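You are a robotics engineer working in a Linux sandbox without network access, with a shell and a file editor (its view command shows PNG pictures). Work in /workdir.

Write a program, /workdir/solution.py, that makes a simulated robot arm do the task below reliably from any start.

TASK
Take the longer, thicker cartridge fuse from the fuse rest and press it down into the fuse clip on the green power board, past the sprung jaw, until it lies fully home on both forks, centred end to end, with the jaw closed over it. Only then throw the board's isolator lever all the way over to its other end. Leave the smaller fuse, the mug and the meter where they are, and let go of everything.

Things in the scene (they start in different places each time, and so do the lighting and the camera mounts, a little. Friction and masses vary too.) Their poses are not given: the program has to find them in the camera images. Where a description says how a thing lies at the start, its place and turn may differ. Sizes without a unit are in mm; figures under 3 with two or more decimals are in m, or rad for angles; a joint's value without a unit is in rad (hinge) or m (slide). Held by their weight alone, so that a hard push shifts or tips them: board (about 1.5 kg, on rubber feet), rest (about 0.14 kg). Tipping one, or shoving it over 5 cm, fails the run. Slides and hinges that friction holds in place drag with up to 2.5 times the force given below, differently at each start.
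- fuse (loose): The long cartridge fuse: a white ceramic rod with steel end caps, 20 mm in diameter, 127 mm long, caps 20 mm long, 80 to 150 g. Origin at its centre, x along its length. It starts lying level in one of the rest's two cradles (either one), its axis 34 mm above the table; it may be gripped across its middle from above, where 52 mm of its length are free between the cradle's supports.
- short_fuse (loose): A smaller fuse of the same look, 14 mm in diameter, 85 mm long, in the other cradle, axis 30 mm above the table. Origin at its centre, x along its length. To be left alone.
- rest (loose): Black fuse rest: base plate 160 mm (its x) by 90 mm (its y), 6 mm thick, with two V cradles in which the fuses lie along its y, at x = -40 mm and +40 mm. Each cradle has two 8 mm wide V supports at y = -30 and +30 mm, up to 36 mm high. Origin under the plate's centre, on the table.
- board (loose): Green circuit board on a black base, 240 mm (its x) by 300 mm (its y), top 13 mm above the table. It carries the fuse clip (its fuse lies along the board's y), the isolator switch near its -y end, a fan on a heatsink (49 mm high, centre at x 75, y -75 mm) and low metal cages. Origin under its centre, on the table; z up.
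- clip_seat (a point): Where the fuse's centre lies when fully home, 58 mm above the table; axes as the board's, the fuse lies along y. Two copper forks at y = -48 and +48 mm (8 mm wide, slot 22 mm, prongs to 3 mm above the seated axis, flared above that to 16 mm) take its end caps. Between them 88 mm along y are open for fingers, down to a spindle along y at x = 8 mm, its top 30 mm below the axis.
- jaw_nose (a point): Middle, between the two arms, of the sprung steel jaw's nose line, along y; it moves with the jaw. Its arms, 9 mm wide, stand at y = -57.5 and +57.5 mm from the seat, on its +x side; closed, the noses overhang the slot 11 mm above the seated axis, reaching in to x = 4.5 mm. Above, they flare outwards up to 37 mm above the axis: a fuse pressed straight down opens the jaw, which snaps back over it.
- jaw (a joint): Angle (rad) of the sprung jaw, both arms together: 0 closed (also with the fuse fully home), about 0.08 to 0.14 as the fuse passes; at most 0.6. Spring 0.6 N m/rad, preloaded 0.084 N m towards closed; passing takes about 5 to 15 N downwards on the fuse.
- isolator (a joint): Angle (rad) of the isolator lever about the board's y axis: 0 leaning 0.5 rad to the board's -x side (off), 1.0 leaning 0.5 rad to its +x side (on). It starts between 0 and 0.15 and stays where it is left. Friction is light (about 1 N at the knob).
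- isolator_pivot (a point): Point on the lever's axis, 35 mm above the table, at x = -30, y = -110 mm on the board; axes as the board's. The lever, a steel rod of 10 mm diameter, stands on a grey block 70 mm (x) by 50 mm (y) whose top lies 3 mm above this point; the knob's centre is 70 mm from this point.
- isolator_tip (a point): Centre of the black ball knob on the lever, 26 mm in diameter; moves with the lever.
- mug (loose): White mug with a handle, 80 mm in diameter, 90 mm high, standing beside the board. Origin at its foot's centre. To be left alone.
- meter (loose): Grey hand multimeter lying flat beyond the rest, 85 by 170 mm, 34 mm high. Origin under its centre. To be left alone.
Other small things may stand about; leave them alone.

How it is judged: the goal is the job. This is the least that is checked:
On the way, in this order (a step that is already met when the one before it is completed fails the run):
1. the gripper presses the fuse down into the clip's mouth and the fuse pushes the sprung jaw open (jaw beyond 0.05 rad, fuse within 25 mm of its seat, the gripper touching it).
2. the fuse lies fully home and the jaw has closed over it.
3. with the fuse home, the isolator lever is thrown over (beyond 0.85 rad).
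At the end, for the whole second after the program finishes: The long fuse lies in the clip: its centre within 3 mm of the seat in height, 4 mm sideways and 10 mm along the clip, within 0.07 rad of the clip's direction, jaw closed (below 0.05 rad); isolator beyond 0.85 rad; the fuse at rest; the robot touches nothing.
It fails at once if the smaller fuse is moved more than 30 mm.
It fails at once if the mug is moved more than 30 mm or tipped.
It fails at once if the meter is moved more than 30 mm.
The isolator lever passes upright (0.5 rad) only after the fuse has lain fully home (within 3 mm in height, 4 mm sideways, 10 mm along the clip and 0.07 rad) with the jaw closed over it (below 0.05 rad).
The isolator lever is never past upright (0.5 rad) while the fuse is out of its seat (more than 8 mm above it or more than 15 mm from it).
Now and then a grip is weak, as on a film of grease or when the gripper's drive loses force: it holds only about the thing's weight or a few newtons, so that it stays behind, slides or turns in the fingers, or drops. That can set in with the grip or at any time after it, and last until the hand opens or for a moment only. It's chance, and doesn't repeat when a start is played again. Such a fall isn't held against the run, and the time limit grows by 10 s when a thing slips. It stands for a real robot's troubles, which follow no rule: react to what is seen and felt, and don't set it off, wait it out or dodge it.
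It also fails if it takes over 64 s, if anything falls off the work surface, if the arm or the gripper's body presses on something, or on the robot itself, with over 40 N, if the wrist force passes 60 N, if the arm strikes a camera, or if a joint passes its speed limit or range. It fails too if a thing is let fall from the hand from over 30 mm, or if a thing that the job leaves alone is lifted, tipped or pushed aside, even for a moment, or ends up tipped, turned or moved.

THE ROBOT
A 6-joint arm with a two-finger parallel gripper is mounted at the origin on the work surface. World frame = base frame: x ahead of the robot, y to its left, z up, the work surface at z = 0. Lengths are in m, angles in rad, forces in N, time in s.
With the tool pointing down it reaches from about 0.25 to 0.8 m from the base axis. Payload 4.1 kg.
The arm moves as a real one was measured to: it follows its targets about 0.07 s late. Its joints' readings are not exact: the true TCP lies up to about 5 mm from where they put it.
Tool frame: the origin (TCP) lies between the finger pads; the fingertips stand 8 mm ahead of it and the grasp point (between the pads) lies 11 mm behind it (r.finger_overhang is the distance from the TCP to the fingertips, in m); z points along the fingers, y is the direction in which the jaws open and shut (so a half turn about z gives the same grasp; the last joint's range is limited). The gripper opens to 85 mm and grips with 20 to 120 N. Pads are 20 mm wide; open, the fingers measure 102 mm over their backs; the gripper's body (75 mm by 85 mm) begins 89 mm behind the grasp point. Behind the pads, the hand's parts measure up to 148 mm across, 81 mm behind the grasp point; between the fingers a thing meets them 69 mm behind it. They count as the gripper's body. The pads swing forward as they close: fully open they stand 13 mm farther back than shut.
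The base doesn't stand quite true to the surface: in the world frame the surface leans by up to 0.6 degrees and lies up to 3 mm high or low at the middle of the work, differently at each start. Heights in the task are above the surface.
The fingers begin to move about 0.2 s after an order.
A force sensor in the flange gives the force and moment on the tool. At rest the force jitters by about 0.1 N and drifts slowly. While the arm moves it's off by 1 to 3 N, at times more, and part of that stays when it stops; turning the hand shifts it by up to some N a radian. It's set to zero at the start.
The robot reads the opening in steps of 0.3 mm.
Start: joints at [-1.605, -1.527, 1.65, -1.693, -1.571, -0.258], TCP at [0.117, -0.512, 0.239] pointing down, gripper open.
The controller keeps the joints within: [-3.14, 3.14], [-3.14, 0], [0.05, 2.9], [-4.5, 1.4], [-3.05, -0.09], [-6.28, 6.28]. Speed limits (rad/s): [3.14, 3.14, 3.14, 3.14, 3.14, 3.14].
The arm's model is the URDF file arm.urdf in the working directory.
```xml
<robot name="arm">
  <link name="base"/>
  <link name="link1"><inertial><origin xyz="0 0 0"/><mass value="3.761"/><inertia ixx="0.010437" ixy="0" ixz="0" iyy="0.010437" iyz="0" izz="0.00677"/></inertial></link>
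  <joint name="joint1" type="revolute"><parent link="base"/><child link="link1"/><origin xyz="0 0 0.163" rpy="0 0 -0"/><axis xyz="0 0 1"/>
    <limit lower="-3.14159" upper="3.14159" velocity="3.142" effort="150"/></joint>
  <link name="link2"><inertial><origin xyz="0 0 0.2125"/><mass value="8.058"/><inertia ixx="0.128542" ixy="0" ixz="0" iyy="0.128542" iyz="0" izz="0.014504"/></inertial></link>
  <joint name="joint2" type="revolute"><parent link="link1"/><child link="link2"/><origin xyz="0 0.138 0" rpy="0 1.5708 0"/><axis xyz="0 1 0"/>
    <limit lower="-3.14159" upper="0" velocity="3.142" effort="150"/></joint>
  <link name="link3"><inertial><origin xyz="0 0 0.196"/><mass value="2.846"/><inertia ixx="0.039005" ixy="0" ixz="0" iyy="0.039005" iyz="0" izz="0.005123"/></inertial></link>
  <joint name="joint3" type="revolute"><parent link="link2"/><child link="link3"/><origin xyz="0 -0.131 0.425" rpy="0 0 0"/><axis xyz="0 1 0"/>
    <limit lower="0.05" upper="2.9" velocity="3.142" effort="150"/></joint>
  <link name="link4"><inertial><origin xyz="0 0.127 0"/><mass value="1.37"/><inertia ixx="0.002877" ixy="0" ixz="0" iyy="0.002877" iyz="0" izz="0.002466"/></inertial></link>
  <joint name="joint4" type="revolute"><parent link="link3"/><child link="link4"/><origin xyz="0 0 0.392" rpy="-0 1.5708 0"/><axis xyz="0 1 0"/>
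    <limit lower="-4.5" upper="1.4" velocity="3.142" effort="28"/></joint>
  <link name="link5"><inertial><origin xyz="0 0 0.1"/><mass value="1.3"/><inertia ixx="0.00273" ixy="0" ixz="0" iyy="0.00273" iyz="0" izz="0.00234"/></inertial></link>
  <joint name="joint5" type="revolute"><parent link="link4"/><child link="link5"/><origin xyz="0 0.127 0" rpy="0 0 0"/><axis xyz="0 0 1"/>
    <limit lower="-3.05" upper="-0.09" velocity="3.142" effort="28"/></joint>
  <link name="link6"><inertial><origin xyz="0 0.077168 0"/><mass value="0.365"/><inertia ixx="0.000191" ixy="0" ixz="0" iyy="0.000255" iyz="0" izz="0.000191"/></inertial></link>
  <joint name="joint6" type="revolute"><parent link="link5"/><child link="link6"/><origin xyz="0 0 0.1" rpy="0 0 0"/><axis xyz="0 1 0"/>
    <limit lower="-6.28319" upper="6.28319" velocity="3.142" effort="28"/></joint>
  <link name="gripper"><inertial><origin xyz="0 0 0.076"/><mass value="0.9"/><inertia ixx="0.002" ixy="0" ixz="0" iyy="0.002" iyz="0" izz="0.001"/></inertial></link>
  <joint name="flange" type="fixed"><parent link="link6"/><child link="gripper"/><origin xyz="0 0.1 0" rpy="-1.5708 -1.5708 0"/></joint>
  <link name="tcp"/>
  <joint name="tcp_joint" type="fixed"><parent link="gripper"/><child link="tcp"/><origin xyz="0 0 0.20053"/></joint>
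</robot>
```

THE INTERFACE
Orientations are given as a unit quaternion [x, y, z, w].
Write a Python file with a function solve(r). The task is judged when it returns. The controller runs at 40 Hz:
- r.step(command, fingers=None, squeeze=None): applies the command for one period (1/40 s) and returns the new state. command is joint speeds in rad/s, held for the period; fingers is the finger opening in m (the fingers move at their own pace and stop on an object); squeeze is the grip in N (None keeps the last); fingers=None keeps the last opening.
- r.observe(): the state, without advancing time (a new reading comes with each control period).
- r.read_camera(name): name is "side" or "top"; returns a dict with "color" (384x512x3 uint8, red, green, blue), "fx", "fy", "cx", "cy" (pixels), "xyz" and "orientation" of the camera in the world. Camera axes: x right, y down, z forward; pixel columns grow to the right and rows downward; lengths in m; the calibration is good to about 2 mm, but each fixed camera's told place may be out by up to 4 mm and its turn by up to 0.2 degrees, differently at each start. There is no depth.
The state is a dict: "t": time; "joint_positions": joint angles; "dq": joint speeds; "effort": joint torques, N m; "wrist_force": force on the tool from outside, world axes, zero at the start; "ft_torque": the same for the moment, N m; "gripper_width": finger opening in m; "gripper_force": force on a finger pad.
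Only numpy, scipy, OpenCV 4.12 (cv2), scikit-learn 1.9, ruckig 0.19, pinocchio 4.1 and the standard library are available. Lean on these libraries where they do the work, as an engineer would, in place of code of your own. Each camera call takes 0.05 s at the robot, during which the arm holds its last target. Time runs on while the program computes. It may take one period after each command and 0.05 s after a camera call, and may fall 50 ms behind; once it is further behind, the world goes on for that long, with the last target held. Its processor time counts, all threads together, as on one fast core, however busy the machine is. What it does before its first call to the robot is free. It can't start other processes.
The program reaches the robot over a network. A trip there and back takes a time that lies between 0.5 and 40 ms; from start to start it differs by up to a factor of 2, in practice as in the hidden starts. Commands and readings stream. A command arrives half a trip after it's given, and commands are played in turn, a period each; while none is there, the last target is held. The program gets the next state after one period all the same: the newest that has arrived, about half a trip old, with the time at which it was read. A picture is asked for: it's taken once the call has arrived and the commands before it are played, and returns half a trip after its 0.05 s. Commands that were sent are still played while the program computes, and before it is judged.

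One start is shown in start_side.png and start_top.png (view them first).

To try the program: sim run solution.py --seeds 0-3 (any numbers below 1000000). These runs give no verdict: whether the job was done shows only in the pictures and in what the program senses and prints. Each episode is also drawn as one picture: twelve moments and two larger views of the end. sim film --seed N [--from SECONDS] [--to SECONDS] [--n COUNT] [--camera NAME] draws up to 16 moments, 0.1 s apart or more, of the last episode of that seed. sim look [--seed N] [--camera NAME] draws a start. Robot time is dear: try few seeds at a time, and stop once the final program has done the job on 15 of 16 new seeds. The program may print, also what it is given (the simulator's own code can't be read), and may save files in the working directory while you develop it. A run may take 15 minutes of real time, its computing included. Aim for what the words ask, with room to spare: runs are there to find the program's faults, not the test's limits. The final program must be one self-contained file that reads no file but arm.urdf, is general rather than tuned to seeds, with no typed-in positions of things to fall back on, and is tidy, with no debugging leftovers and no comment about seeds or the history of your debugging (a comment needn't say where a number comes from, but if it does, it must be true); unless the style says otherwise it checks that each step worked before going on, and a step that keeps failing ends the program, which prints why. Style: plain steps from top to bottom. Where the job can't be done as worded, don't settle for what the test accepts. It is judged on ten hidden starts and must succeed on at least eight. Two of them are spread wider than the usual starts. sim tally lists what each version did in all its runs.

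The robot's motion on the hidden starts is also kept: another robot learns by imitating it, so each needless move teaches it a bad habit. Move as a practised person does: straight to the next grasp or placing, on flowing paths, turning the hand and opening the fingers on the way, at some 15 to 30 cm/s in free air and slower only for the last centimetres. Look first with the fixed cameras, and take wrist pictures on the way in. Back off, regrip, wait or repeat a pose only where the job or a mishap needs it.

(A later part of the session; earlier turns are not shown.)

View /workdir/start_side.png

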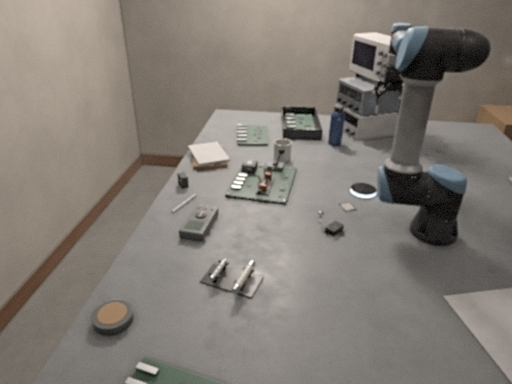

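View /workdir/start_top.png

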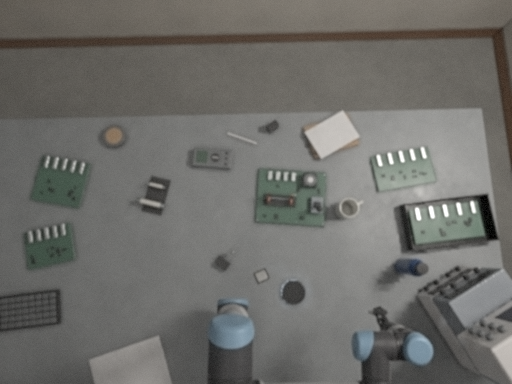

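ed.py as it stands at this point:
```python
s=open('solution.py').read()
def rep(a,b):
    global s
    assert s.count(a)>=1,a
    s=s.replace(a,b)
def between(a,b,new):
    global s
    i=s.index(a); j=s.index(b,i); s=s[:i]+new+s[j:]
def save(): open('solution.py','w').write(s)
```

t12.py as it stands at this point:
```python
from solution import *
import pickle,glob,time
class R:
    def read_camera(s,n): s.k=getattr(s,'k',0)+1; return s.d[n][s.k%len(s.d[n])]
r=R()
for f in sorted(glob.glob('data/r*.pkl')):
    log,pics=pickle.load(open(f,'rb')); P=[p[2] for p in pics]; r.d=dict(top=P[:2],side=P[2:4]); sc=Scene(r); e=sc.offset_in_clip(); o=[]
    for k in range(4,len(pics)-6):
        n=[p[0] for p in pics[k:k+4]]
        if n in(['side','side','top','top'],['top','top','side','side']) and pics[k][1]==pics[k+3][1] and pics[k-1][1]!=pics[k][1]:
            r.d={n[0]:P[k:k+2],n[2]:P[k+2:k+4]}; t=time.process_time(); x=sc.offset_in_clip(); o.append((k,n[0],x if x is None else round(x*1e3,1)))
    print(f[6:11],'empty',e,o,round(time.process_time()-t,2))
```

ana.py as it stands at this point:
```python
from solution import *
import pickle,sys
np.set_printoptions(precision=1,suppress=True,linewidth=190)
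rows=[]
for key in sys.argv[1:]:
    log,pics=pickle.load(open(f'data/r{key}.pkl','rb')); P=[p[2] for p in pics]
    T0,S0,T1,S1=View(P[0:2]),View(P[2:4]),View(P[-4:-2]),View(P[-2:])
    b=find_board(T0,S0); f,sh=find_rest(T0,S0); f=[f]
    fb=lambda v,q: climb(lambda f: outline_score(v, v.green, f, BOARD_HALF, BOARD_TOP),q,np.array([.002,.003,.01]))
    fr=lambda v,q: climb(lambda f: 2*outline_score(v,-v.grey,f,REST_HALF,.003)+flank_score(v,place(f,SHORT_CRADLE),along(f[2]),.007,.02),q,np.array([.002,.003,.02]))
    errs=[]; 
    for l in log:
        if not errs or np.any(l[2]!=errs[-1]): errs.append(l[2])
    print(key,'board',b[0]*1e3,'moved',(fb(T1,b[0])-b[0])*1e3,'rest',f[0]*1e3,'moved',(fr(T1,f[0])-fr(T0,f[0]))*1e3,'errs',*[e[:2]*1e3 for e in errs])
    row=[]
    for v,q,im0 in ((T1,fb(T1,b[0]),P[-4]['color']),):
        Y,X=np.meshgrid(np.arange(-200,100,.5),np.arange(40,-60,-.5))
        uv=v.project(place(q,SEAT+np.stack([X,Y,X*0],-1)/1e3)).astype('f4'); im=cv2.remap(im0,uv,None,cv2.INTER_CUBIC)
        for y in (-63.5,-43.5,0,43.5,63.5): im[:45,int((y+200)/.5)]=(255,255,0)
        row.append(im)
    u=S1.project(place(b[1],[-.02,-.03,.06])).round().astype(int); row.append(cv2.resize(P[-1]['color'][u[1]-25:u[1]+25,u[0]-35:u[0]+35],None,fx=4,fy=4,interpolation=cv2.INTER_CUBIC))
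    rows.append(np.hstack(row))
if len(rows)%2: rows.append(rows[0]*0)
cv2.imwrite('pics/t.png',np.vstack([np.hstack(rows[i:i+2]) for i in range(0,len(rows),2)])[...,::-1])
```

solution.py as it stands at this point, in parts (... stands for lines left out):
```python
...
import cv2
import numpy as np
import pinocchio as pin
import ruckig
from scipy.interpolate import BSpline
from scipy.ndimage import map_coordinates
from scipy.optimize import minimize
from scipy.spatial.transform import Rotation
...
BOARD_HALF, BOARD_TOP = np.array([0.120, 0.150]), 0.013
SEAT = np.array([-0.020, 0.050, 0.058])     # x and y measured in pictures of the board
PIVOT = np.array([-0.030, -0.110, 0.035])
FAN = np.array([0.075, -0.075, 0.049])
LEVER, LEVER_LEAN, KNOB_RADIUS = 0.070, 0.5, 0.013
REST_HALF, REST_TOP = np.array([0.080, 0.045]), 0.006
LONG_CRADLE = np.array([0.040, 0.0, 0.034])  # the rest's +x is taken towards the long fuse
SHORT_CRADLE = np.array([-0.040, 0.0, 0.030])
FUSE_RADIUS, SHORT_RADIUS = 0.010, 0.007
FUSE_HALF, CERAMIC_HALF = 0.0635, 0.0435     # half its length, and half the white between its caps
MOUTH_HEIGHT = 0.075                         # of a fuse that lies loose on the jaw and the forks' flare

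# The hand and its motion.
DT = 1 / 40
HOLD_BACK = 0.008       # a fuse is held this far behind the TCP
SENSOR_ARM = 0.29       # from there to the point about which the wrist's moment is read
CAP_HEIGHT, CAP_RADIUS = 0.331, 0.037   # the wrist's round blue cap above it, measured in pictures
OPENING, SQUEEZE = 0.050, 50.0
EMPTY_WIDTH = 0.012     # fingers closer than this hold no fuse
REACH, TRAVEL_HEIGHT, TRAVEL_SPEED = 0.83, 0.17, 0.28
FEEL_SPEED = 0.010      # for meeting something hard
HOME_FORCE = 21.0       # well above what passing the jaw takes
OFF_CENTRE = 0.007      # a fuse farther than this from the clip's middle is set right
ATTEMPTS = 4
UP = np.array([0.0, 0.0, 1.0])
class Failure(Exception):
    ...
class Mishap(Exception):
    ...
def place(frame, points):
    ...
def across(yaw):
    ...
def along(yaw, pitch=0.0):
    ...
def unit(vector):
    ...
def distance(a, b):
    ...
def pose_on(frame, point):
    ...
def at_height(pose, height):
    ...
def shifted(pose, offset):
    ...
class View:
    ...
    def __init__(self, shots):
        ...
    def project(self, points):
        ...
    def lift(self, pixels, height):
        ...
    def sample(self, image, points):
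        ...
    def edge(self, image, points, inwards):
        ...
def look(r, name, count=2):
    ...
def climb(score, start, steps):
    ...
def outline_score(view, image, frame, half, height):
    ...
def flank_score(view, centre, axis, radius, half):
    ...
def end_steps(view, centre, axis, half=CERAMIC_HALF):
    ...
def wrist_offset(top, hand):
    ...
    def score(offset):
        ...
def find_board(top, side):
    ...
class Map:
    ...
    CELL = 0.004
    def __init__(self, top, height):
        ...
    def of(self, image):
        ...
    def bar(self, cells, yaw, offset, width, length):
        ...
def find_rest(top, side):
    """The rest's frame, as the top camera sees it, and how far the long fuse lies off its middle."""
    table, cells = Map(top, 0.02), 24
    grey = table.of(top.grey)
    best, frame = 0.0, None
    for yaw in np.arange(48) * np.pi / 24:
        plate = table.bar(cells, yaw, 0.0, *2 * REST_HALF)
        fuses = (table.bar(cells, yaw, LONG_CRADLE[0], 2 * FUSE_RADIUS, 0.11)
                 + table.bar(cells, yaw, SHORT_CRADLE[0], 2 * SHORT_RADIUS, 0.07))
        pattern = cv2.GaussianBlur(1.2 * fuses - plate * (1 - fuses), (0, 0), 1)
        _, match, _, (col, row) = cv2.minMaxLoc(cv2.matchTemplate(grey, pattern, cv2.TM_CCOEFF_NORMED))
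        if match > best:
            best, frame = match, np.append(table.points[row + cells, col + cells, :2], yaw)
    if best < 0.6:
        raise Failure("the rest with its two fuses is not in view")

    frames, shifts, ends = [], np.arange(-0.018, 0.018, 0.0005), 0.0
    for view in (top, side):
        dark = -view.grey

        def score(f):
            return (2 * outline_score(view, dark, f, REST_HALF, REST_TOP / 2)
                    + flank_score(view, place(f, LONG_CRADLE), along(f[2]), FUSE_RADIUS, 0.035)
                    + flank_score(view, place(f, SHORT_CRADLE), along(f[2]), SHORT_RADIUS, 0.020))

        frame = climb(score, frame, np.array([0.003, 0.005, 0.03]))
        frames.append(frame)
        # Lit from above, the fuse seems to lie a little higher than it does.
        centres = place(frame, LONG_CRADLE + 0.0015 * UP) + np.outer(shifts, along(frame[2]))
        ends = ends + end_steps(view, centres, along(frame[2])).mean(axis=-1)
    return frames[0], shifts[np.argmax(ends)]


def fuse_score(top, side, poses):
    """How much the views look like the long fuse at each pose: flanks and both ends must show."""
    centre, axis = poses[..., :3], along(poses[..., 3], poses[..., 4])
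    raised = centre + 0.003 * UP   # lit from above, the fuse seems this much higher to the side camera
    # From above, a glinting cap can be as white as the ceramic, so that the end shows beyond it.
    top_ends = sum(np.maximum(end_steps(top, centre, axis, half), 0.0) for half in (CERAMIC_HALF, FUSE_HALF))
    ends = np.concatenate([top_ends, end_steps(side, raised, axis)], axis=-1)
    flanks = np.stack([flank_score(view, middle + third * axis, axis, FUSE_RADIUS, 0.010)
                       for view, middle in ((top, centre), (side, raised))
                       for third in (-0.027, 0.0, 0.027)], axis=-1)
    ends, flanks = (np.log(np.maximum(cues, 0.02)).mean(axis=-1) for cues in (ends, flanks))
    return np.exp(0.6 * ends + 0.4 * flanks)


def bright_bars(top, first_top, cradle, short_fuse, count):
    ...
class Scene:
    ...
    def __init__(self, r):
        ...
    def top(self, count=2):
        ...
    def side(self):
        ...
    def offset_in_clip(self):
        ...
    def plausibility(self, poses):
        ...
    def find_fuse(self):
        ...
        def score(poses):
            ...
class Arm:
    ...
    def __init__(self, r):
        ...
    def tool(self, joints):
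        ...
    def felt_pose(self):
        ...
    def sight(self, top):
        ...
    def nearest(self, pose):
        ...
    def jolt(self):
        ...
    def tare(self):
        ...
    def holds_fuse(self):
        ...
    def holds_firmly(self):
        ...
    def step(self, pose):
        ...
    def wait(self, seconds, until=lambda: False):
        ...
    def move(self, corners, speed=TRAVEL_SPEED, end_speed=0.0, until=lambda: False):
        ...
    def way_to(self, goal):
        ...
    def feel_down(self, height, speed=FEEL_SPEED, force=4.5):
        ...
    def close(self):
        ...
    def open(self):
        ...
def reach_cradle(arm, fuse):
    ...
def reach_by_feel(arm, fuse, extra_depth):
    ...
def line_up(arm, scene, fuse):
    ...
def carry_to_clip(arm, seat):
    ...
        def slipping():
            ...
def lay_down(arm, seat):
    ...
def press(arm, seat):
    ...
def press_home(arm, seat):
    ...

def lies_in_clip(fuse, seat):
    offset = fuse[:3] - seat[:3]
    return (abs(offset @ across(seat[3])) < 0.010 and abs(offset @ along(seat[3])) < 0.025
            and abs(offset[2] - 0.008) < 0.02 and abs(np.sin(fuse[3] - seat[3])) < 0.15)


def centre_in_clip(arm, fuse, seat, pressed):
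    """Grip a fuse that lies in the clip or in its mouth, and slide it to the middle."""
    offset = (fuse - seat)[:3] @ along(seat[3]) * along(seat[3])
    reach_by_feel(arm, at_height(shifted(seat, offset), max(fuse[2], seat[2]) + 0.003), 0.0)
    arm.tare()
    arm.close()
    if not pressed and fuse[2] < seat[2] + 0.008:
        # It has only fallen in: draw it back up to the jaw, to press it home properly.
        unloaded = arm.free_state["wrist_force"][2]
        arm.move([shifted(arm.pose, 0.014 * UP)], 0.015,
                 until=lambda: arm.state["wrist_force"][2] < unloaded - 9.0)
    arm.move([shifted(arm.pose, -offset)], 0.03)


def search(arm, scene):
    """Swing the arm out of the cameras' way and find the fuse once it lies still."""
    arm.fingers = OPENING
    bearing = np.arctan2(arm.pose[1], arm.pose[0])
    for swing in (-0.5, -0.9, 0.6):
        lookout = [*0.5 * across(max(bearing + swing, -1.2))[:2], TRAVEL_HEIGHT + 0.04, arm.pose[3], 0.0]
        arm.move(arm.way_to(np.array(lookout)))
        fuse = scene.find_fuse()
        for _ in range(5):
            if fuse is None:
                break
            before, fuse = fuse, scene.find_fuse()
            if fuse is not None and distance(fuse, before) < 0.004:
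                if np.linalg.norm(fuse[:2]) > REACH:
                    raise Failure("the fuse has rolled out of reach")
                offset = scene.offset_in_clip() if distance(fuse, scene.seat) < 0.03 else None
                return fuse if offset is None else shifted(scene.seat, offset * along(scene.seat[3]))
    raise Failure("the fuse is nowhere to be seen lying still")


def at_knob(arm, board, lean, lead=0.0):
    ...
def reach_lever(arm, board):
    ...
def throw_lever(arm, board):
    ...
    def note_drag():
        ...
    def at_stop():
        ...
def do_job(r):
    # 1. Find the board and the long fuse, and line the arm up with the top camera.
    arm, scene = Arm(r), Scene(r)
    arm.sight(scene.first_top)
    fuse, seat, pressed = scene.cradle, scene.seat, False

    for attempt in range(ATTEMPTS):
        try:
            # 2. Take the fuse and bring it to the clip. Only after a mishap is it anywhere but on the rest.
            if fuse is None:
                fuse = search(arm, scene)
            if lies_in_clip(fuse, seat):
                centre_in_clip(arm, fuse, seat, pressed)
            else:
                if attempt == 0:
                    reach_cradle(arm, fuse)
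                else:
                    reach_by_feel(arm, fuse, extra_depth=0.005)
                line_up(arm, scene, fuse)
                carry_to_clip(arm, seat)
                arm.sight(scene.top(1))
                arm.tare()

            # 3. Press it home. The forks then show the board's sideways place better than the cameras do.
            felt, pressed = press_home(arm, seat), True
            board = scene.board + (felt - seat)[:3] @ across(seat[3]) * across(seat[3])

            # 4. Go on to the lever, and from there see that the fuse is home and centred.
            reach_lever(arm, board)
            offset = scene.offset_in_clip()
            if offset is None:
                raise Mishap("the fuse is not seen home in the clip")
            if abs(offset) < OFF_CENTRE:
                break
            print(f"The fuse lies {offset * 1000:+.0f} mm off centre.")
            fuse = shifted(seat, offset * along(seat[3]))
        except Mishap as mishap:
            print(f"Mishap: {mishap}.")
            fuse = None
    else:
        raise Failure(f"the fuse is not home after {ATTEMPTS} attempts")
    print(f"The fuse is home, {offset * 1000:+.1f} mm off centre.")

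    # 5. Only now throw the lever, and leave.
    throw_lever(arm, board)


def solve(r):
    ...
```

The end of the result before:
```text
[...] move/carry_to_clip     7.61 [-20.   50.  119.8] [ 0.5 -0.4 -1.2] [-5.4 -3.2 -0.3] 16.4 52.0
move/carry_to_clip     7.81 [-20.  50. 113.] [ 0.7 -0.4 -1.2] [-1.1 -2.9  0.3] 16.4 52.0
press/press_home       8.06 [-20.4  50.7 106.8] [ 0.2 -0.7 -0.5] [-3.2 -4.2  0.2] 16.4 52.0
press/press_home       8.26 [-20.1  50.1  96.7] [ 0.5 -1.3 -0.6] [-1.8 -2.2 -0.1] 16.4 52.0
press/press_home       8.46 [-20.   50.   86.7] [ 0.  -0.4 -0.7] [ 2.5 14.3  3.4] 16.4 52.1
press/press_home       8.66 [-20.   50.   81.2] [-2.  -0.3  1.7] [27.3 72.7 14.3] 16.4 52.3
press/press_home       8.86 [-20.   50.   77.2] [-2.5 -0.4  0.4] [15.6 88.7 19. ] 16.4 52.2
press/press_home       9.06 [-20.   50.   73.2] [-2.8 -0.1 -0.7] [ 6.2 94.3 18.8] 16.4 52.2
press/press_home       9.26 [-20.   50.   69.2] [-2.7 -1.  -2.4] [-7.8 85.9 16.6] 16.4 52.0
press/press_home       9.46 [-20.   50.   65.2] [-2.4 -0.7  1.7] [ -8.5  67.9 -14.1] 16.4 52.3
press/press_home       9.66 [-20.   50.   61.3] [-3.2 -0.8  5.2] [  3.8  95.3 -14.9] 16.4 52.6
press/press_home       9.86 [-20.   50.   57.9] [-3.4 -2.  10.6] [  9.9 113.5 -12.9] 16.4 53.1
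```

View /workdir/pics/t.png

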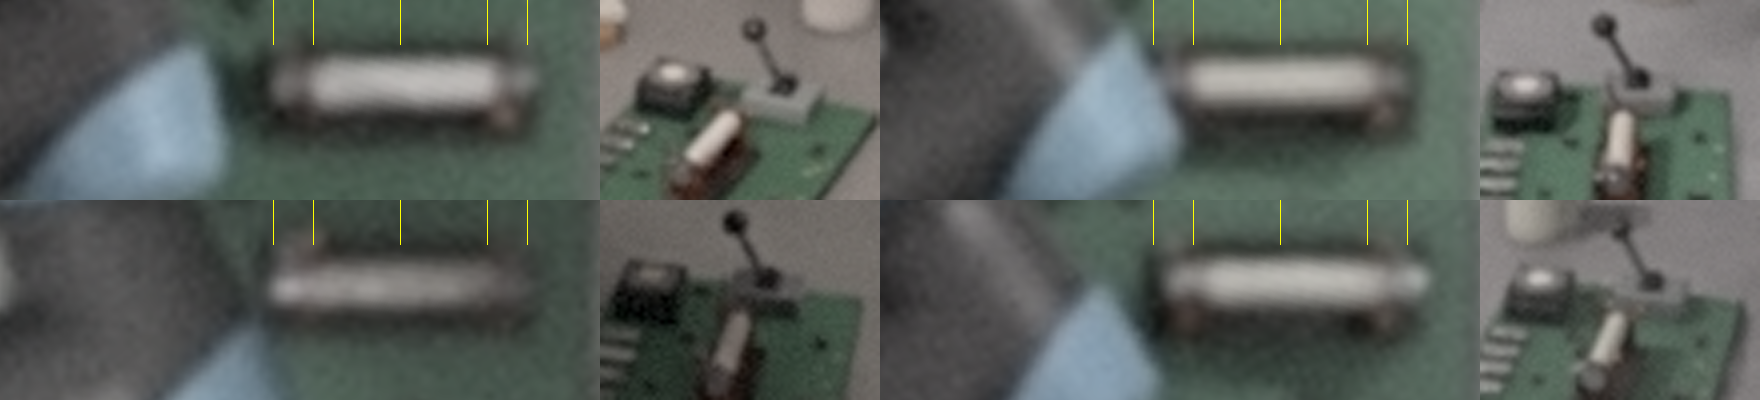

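```bash
cd /workdir; python - <<'E'
from ed import *
between("def centre_in_clip","def search",'''def draw_back(arm):
    """Draw a fuse that has only fallen into the clip back up to the jaw, to press it home properly."""
    grip, unloaded = arm.pose, arm.free_state["wrist_force"][2]
    for _ in range(3):
        arm.move([shifted(grip, 0.014 * UP)], 0.015,
                 until=lambda: arm.state["wrist_force"][2] < unloaded - 9.0 or not arm.holds_firmly())
        if arm.holds_firmly():
            return
        arm.open()
        arm.move([grip])
        arm.close()
    raise Mishap("the grip keeps giving way")


def centre_in_clip(arm, fuse, seat, pressed):
    """Grip a fuse that lies in the clip or in its mouth, and slide it to the middle."""
    offset = (fuse - seat)[:3] @ along(seat[3]) * along(seat[3])
    reach_by_feel(arm, at_height(shifted(seat, offset), max(fuse[2], seat[2]) + 0.003), 0.0)
    arm.tare()
    arm.close()
    if not pressed and fuse[2] < seat[2] + 0.008:
        draw_back(arm)
    arm.move([shifted(arm.pose, -offset)], 0.03)


''')
save()
E
cat > t13.py <<'E'
from solution import *
import pickle,glob
def items():
    for f in sorted(glob.glob('data/s?.pkl')): d=pickle.load(open(f,'rb')); yield f,d['top'][:2],d['side'][:2]
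    for f in sorted(glob.glob('data/r*.pkl'))[:]:
        P=[p[2] for p in pickle.load(open(f,'rb'))[1]]; yield f,P[:2],P[2:4]
for f,t,s in items():
    top,side=View(t),View(s); table,cells=Map(top,.02),24; grey=table.of(top.grey); o=[]
    for yaw in np.arange(48)*np.pi/24:
        plate = table.bar(cells, yaw, 0.0, *2 * REST_HALF)
        fuses = (table.bar(cells, yaw, LONG_CRADLE[0], 2 * FUSE_RADIUS, 0.11)+ table.bar(cells, yaw, SHORT_CRADLE[0], 2 * SHORT_RADIUS, 0.07))
        _,m,_,(c,r)=cv2.minMaxLoc(cv2.matchTemplate(grey, cv2.GaussianBlur(1.2 * fuses - plate * (1 - fuses), (0, 0), 1), cv2.TM_CCOEFF_NORMED)); o.append((m,c,r,yaw))
    o.sort(reverse=True); b=o[0]; flip=[q[0] for q in o if np.cos(q[3]-b[3])<0][0]; oth=[q[0] for q in o if np.hypot(q[1]-b[1],q[2]-b[2])>25][0]
    B=find_board(top,side)[0]; g=[top.sample(top.green,place(q,[SEAT,FAN])).sum() for q in (B,B+[0,0,np.pi])]
    p=place(B,[[-.07,0,.013]]); print(f[5:11],'%.2f flip %.2f other %.2f'%(b[0],flip,oth),np.round(g,2),np.round(top.sample(top.green,p)/(top.sample(top.grey,p)+.1),2))
E
python t13.py; sed -n '/^class Scene/,/def step/p' solution.py
```

```text
s0.pkl 0.87 flip 0.74 other 0.56 [-0.03  0.21] [0.14]
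s1.pkl 0.92 flip 0.79 other 0.51 [0.02 0.29] [0.15]
s2.pkl 0.86 flip 0.72 other 0.55 [0.   0.26] [0.17]
s3.pkl 0.87 flip 0.78 other 0.51 [0.   0.25] [0.15]
s4.pkl 0.88 flip 0.75 other 0.48 [-0.03  0.23] [0.14]
s5.pkl 0.82 flip 0.72 other 0.55 [-0.01  0.3 ] [0.18]
s6.pkl 0.91 flip 0.82 other 0.49 [-0.02  0.19] [0.13]
s7.pkl 0.87 flip 0.78 other 0.51 [0.03 0.21] [0.15]
r34505 0.87 flip 0.78 other 0.50 [0.02 0.21] [0.15]
r35203 0.78 flip 0.70 other 0.54 [0.01 0.22] [0.13]
r35519 0.92 flip 0.80 other 0.54 [0.01 0.28] [0.15]
r36197 0.86 flip 0.72 other 0.55 [0.01 0.26] [0.17]
r36230 0.87 flip 0.78 other 0.51 [-0.    0.24] [0.15]
r36263 0.91 flip 0.77 other 0.56 [-0.02  0.23] [0.14]
r36316 0.87 flip 0.75 other 0.47 [0.02 0.25] [0.17]
r36429 0.82 flip 0.72 other 0.55 [-0.01  0.3 ] [0.18]
r36506 0.88 flip 0.75 other 0.48 [-0.03  0.23] [0.14]
r36630 0.88 flip 0.78 other 0.50 [-0.03  0.21] [0.12]
r36810 0.91 flip 0.82 other 0.51 [0.03 0.22] [0.17]
r36819 0.92 flip 0.79 other 0.51 [0.02 0.29] [0.15]
r37038 0.87 flip 0.74 other 0.56 [-0.03  0.21] [0.14]
r38965 0.93 flip 0.81 other 0.46 [0.   0.28] [0.15]
r39548 0.92 flip 0.79 other 0.59 [0.04 0.3 ] [0.16]
r40328 0.91 flip 0.82 other 0.49 [-0.02  0.19] [0.12]
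class Scene:
    """Where the things are. Places are kept as the top camera sees them."""

    def __init__(self, r):
        self.r = r
        self.first_top, side = look(r, "top"), look(r, "side")
        boards = find_board(self.first_top, side)
        rest, shift = find_rest(self.first_top, side)
        self.board, self.seat = boards[0], pose_on(boards[0], SEAT)
        self.cradle = pose_on(rest, LONG_CRADLE + [0, shift, 0])
        self.short_fuse = place(rest, SHORT_CRADLE)
        self.side_error = np.append((boards[0] - boards[1])[:2], 0.0)

    def top(self, count=2):
        return look(self.r, "top", count)

    def side(self):
        """A side view, shifted to agree with the top camera."""
        view = look(self.r, "side")
        view.position += self.side_error
        return view

    def offset_in_clip(self):
        """How far along the clip the fuse lies from its seat, or None if it is not seen on both forks."""
        seat, shifts = self.seat, np.arange(-0.030, 0.030, 0.0005)
        poses = np.array([[shifted(seat, shift * along(seat[3]) + rise * UP) for shift in shifts]
                          for rise in (0.0, 0.008, 0.016)])
        scores = fuse_score(self.top(), self.side(), poses)
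        offset = shifts[np.argmax(scores[0])]
        return offset if scores[0].max() > max(0.12, 0.8 * scores.max()) and abs(offset) < 0.014 else None

    def plausibility(self, poses):
        """How likely the long fuse is to lie at each pose: on something, and not as the short one."""
        on_board = place([0, 0, -self.board[2]], poses[..., :3] - [*self.board[:2], 0.0])[..., :2]
        ground = BOARD_TOP * np.all(np.abs(on_board) < BOARD_HALF, axis=-1)
        height = poses[..., 2]
        resting = [ground + FUSE_RADIUS + FUSE_HALF * np.abs(np.sin(poses[..., 4])),
                   np.where(distance(poses, self.cradle) < 0.035, LONG_CRADLE[2], np.inf),
                   np.where(distance(on_board, SEAT) < 0.035, np.clip(height, SEAT[2], MOUTH_HEIGHT), np.inf)]
        afloat = np.min(np.abs(height - np.array(resting)), axis=0)
        odds = np.exp(-0.4 * np.minimum(afloat / 0.010, 1.0) ** 2 - 0.3 * np.abs(poses[..., 4]))
        return odds * (distance(poses, self.short_fuse) > 0.045)

    def find_fuse(self):
        """The pose of the long fuse wherever it has come to lie, or None."""
        top, side = self.top(), self.side()

        def score(poses):
            return fuse_score(top, side, poses) * self.plausibility(poses)

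        # Behind each bar of the top view, try heights, slopes and slides until the side view agrees.
        heights, pitches, slides = (grid.reshape(-1, 1) for grid in np.meshgrid(
            np.arange(0.010, 0.095, 0.004), np.arange(-2, 3) * 0.25, np.arange(-4, 5) * 0.005))
        guesses = np.vstack([
            np.hstack([top.lift(pixel, heights) + slides * along(yaw), np.full_like(pitches, yaw), pitches])
            for pixel, yaw in bright_bars(top, self.first_top, self.cradle, self.short_fuse, 3)])
        # A cap can pass for the ceramic's end, so refine the best guess of each third of the slides.
        scores, thirds = score(guesses), np.resize(np.round(slides / 0.015), len(guesses))
        steps = np.array([0.003, 0.004, 0.004, 0.06, 0.1])
        starts = [guesses[np.argmax(scores * (thirds == third))] for third in (-1, 0, 1)]
        pose = max((climb(score, start, steps) for start in starts), key=score)
        if score(pose) < 0.14:
            return None
        pose[4] *= abs(pose[4]) > 0.15   # a smaller slope is noise
        return pose


# ---------------------------------------------------------------- moving

class Arm:
    """Moves the point at which the hand holds a fuse, and keeps the latest readings.

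    Its poses are as the top camera sees them: `error` is that less what the joints' readings give.
    """

    def __init__(self, r):
        self.model = pin.buildModelFromUrdf("arm.urdf")
        self.data, self.tcp = self.model.createData(), self.model.getFrameId("tcp")
        self.r, self.state = r, r.observe()
        self.joints = np.array(self.state["joint_positions"])
        self.error = np.zeros(3)
        self.pose, self.speed, self.fingers = self.felt_pose(), 0.0, OPENING
        self.usual_force = np.array(self.state["wrist_force"])
        self.free_state = self.state

    def tool(self, joints):
        pin.framesForwardKinematics(self.model, self.data, np.asarray(joints))
        return self.data.oMf[self.tcp]

    def felt_pose(self):
        """The pose by the joints' readings, with the hand taken to point down."""
        tool = self.tool(self.state["joint_positions"])
        yaw = np.arctan2(tool.rotation[1, 1], tool.rotation[0, 1])
        return np.array([*(tool.translation - HOLD_BACK * tool.rotation[:, 2] + self.error), yaw, 0.0])

    def sight(self, top):
        """Correct the pose of the standing, upright hand by where the top camera sees the wrist."""
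        offset = wrist_offset(top, self.pose[:3])
        self.error += offset
        self.pose = shifted(self.pose, offset)

    def nearest(self, pose):
        """The same grasp, half a turn round if the hand then has less far to turn."""
        turns = round((self.pose[3] - pose[3]) / np.pi)
        return np.array([*pose[:3], pose[3] + turns * np.pi, pose[4] * (-1) ** turns])

    def jolt(self):
        """The wrist force less its recent mean, which takes out the sensor's drift."""
        return self.state["wrist_force"] - self.usual_force

    def tare(self):
        """Keep the readings of a hand that presses on nothing."""
        self.free_state = self.state

    def holds_fuse(self):
        return self.state["gripper_width"] > EMPTY_WIDTH

    def holds_firmly(self):
        return self.holds_fuse() and self.state["gripper_force"] > SQUEEZE / 2

    def step(self, pose):
```

```bash
cd /workdir; python - <<'E'
from ed import *
rep("# of a fuse that lies loose on the jaw and the forks' flare","# roughly, of a fuse lying loose on the jaw and the flare")
rep("# Lit from above, the fuse seems to lie a little higher than it does.","# The fuse seems to lie a little higher than it does.")
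rep("# lit from above, the fuse seems this much higher to the side camera","# the fuse seems about this much higher to the side camera")
rep("The forks then show the board's sideways place better than the cameras do.","The forks also show where the board lies sideways.")
rep("# the wrist's round blue cap above it, measured in pictures","# the wrist's round blue cap, above the held fuse")
save()
E
sim run solution.py --seeds 2000-2007
```

```text
seed 2000: ran (20.51 s, 0.15 s of it while the program computed)
  peaks (forces smoothed over 0.04 s; joint_speed as a share of its limit): {'wrist_N': 24.83, 'joint_speed': 0.25}
  printed:
    The grip gave way at the lift; gripping again.
    The grip gave way at the lift; gripping again.
    The fuse is home, +0.5 mm off centre.
    The lever is thrown; its stop was felt -0.7 mm from where it was expected.
seed 2001: ran (15.22 s, 0.14 s of it while the program computed)
  peaks (forces smoothed over 0.04 s; joint_speed as a share of its limit): {'wrist_N': 21.25, 'joint_speed': 0.31}
  printed:
    The fuse is home, +2.5 mm off centre.
    The lever is thrown; its stop was felt +0.6 mm from where it was expected.
seed 2002: ran (15.7 s, 0.14 s of it while the program computed)
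  peaks (forces smoothed over 0.04 s; joint_speed as a share of its limit): {'wrist_N': 23.53, 'joint_speed': 0.26}
  printed:
    The fuse is home, +0.0 mm off centre.
    The lever is thrown; its stop was felt +1.7 mm from where it was expected.
seed 2003: ran (15.02 s, 0.13 s of it while the program computed)
  peaks (forces smoothed over 0.04 s; joint_speed as a share of its limit): {'wrist_N': 22.1, 'joint_speed': 0.44}
  printed:
    The fuse is home, +3.5 mm off centre.
    The lever is thrown; its stop was felt +0.7 mm from where it was expected.
seed 2004: ran (15.89 s, 0.06 s of it while the program computed)
  peaks (forces smoothed over 0.04 s; joint_speed as a share of its limit): {'wrist_N': 21.7, 'joint_speed': 0.21}
  printed:
    The fuse is home, +1.0 mm off centre.
    The lever is thrown; its stop was felt -0.1 mm from where it was expected.
seed 2005: ran (16.69 s, 0.16 s of it while the program computed)
  peaks (forces smoothed over 0.04 s; joint_speed as a share of its limit): {'wrist_N': 23.95, 'joint_speed': 0.23}
  printed:
    The fuse is home, +3.5 mm off centre.
    The lever is thrown; its stop was felt +1.0 mm from where it was expected.
seed 2006: ran (15.87 s, 0.08 s of it while the program computed)
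  peaks (forces smoothed over 0.04 s; joint_speed as a share of its limit): {'wrist_N': 26.17, 'joint_speed': 0.25}
  printed:
    The fuse is home, +3.5 mm off centre.
    The lever is thrown; its stop was felt -0.1 mm from where it was expected.
seed 2007: ran (17.67 s, 0.11 s of it while the program computed)
  peaks (forces smoothed over 0.04 s; joint_speed as a share of its limit): {'wrist_N': 22.93, 'joint_speed': 0.32}
  printed:
    The grip gave way at the lift; gripping again.
    The fuse is home, +3.0 mm off centre.
    The lever is thrown; its stop was felt -0.3 mm from where it was expected.
seed 2000 drawn, picture: /workdir/pics/film_40_2000.png
seed 2001 drawn, picture: /workdir/pics/film_40_2001.png
seed 2002 drawn, picture: /workdir/pics/film_40_2002.png
seed 2003 drawn, picture: /workdir/pics/film_40_2003.png
seed 2004 drawn, picture: /workdir/pics/film_40_2004.png
seed 2005 drawn, picture: /workdir/pics/film_40_2005.png
seed 2006 drawn, picture: /workdir/pics/film_40_2006.png
seed 2007 drawn, picture: /workdir/pics/film_40_2007.png
8 run
```

```bash
cd /workdir; sim run solution.py --seeds 2008-2015
```

```text
seed 2008: ran (16.22 s, 0.14 s of it while the program computed)
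  peaks (forces smoothed over 0.04 s; joint_speed as a share of its limit): {'wrist_N': 20.71, 'joint_speed': 0.23}
  printed:
    The fuse is home, +0.5 mm off centre.
    The lever is thrown; its stop was felt +1.4 mm from where it was expected.
seed 2009: ran (15.68 s, 0.07 s of it while the program computed)
  peaks (forces smoothed over 0.04 s; joint_speed as a share of its limit): {'wrist_N': 26.69, 'joint_speed': 0.25}
  printed:
    The fuse is home, +3.5 mm off centre.
    The lever is thrown; its stop was felt +0.9 mm from where it was expected.
seed 2010: ran (15.05 s, 0.14 s of it while the program computed)
  peaks (forces smoothed over 0.04 s; joint_speed as a share of its limit): {'wrist_N': 28.79, 'joint_speed': 0.24}
  printed:
    The fuse is home, +0.0 mm off centre.
    The lever is thrown; its stop was felt -0.4 mm from where it was expected.
seed 2011: ran (15.37 s, 0.13 s of it while the program computed)
  peaks (forces smoothed over 0.04 s; joint_speed as a share of its limit): {'wrist_N': 21.21, 'joint_speed': 0.21}
  printed:
    The fuse is home, +2.5 mm off centre.
    The lever is thrown; its stop was felt +0.3 mm from where it was expected.
seed 2012: ran (14.98 s, 0.07 s of it while the program computed)
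  peaks (forces smoothed over 0.04 s; joint_speed as a share of its limit): {'wrist_N': 21.82, 'joint_speed': 0.26}
  printed:
    The fuse is home, -2.5 mm off centre.
    The lever is thrown; its stop was felt +1.0 mm from where it was expected.
seed 2013: ran (14.71 s)
  peaks (forces smoothed over 0.04 s; joint_speed as a share of its limit): {'wrist_N': 22.74, 'joint_speed': 0.25}
  printed:
    The fuse is home, +0.0 mm off centre.
    The lever is thrown; its stop was felt +0.3 mm from where it was expected.
seed 2014: ran (15.36 s, 0.07 s of it while the program computed)
  peaks (forces smoothed over 0.04 s; joint_speed as a share of its limit): {'wrist_N': 26.19, 'joint_speed': 0.25}
  printed:
    The fuse is home, +0.5 mm off centre.
    The lever is thrown; its stop was felt +0.6 mm from where it was expected.
seed 2015: ran (15.28 s, 0.07 s of it while the program computed)
  peaks (forces smoothed over 0.04 s; joint_speed as a share of its limit): {'wrist_N': 26.2, 'joint_speed': 0.22}
  printed:
    The fuse is home, +0.5 mm off centre.
    The lever is thrown; its stop was felt -1.2 mm from where it was expected.
seed 2008 drawn, picture: /workdir/pics/film_48_2008.png
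seed 2009 drawn, picture: /workdir/pics/film_48_2009.png
seed 2010 drawn, picture: /workdir/pics/film_48_2010.png
seed 2011 drawn, picture: /workdir/pics/film_48_2011.png
seed 2012 drawn, picture: /workdir/pics/film_48_2012.png
seed 2013 drawn, picture: /workdir/pics/film_48_2013.png
seed 2014 drawn, picture: /workdir/pics/film_48_2014.png
seed 2015 drawn, picture: /workdir/pics/film_48_2015.png
8 run
```

```bash
cd /workdir; python - <<'E'
import cv2,glob,numpy as np
t=[]
for s in range(2000,2016):
    im=cv2.imread(glob.glob(f'pics/film_*_{s}.png')[0]); c=cv2.resize(im[850:1060,790:1040],None,fx=2,fy=2,interpolation=cv2.INTER_CUBIC)
    c=cv2.convertScaleAbs(c,alpha=1.3); cv2.putText(c,str(s),(5,20),0,.7,(0,255,255),2); t.append(c)
cv2.imwrite('pics/t.png',np.vstack([np.hstack(t[i:i+4]) for i in range(0,16,4)]))
E
sim tally; grep -n -i "dbg\|seed\|placeholder" solution.py; mkdir -p devtools; mv t[0-9]*.py v[0-9].py vis?.py tr.py ana.py dev*.py ed.py exp1.py grab.py devtools/; ls; wc -l solution.py
```

View /workdir/pics/t.png

```text
version 1, grab.py: 8 runs, on seeds 0-7; peak wrist force 0 N, highest fall 0 mm, largest shift of a thing to be left alone 0 mm
version 2, exp1.py: 2 runs, on seeds 0-1; peak wrist force 30 N, highest fall 0 mm, largest shift of a thing to be left alone 8 mm
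version 3, dev.py: 12 runs, on seeds 1-4,100-107; peak wrist force 38 N, highest fall 0 mm, largest shift of a thing to be left alone 2 mm
version 4, dev2.py: 3 runs, on seeds 5-7; peak wrist force 60 N, highest fall 102 mm, largest shift of a thing to be left alone 1 mm
version 5, dev2.py: 3 runs, on seeds 0,3,5; peak wrist force 28 N, highest fall 127 mm, largest shift of a thing to be left alone 2 mm
version 6, dev2.py: 4 runs, on seeds 2-3,6-7; peak wrist force 30 N, highest fall 60 mm, largest shift of a thing to be left alone 1 mm
version 7, solution.py as it stands: 16 runs, on seeds 2000-2015; peak wrist force 29 N, highest fall 0 mm, largest shift of a thing to be left alone 3 mm
arm.urdf
data
devtools
pics
solution.py
start_side.png
start_top.png
757 solution.py
```

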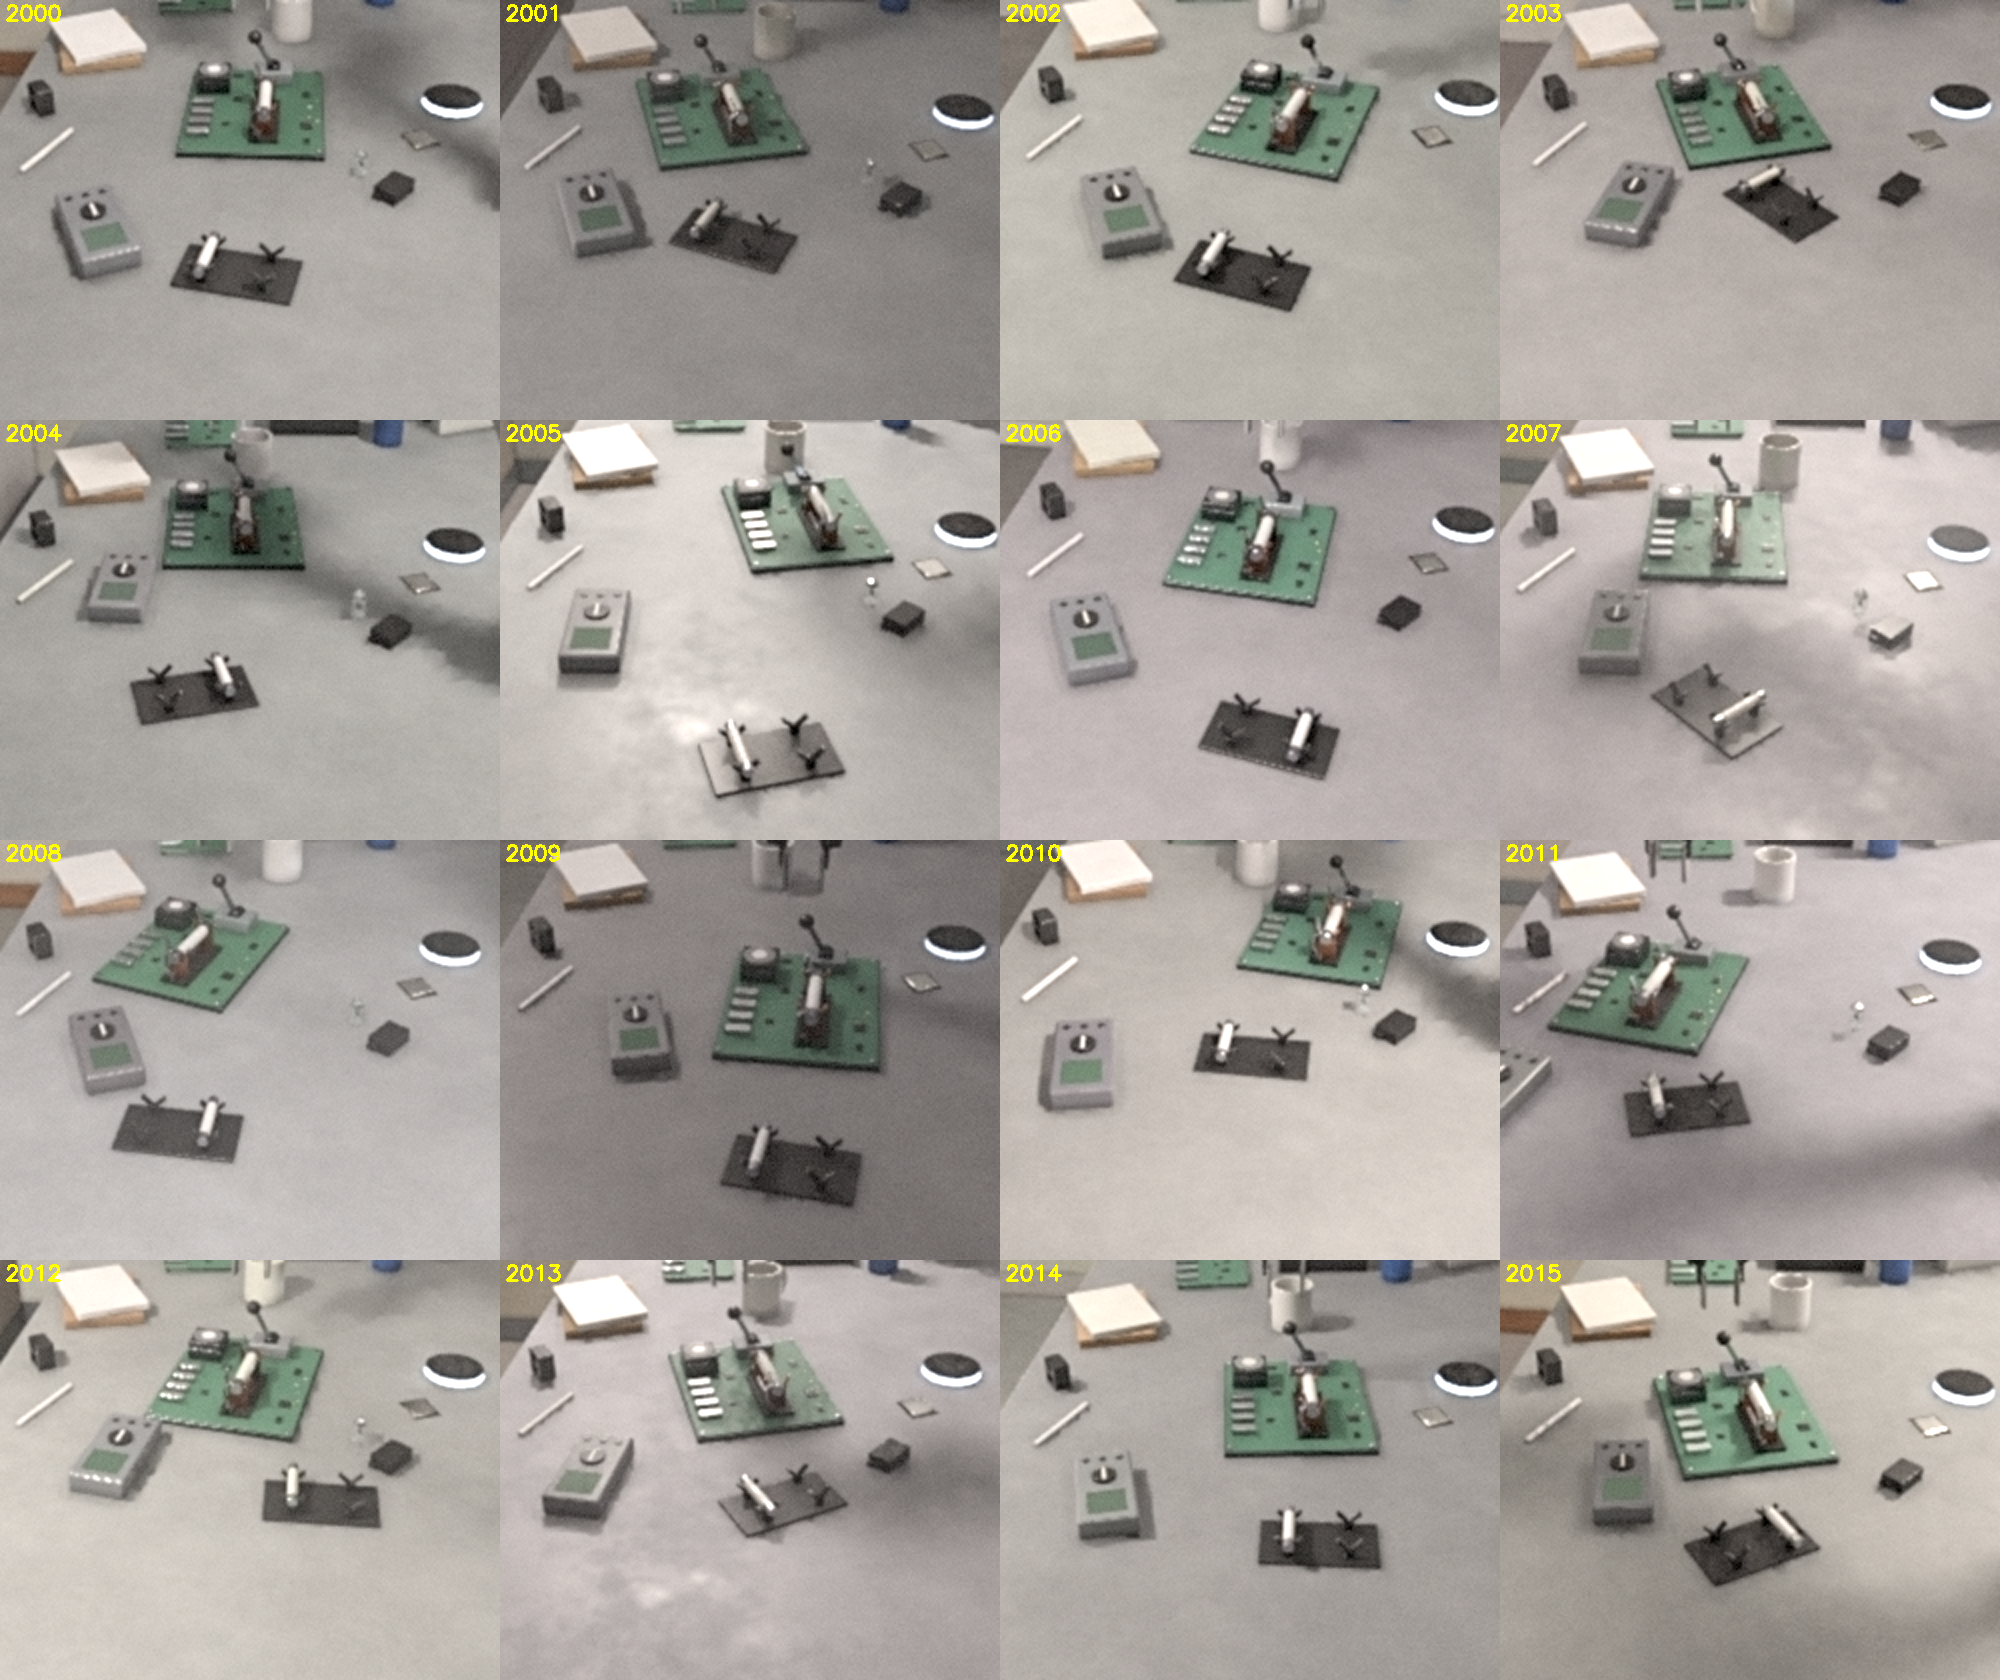

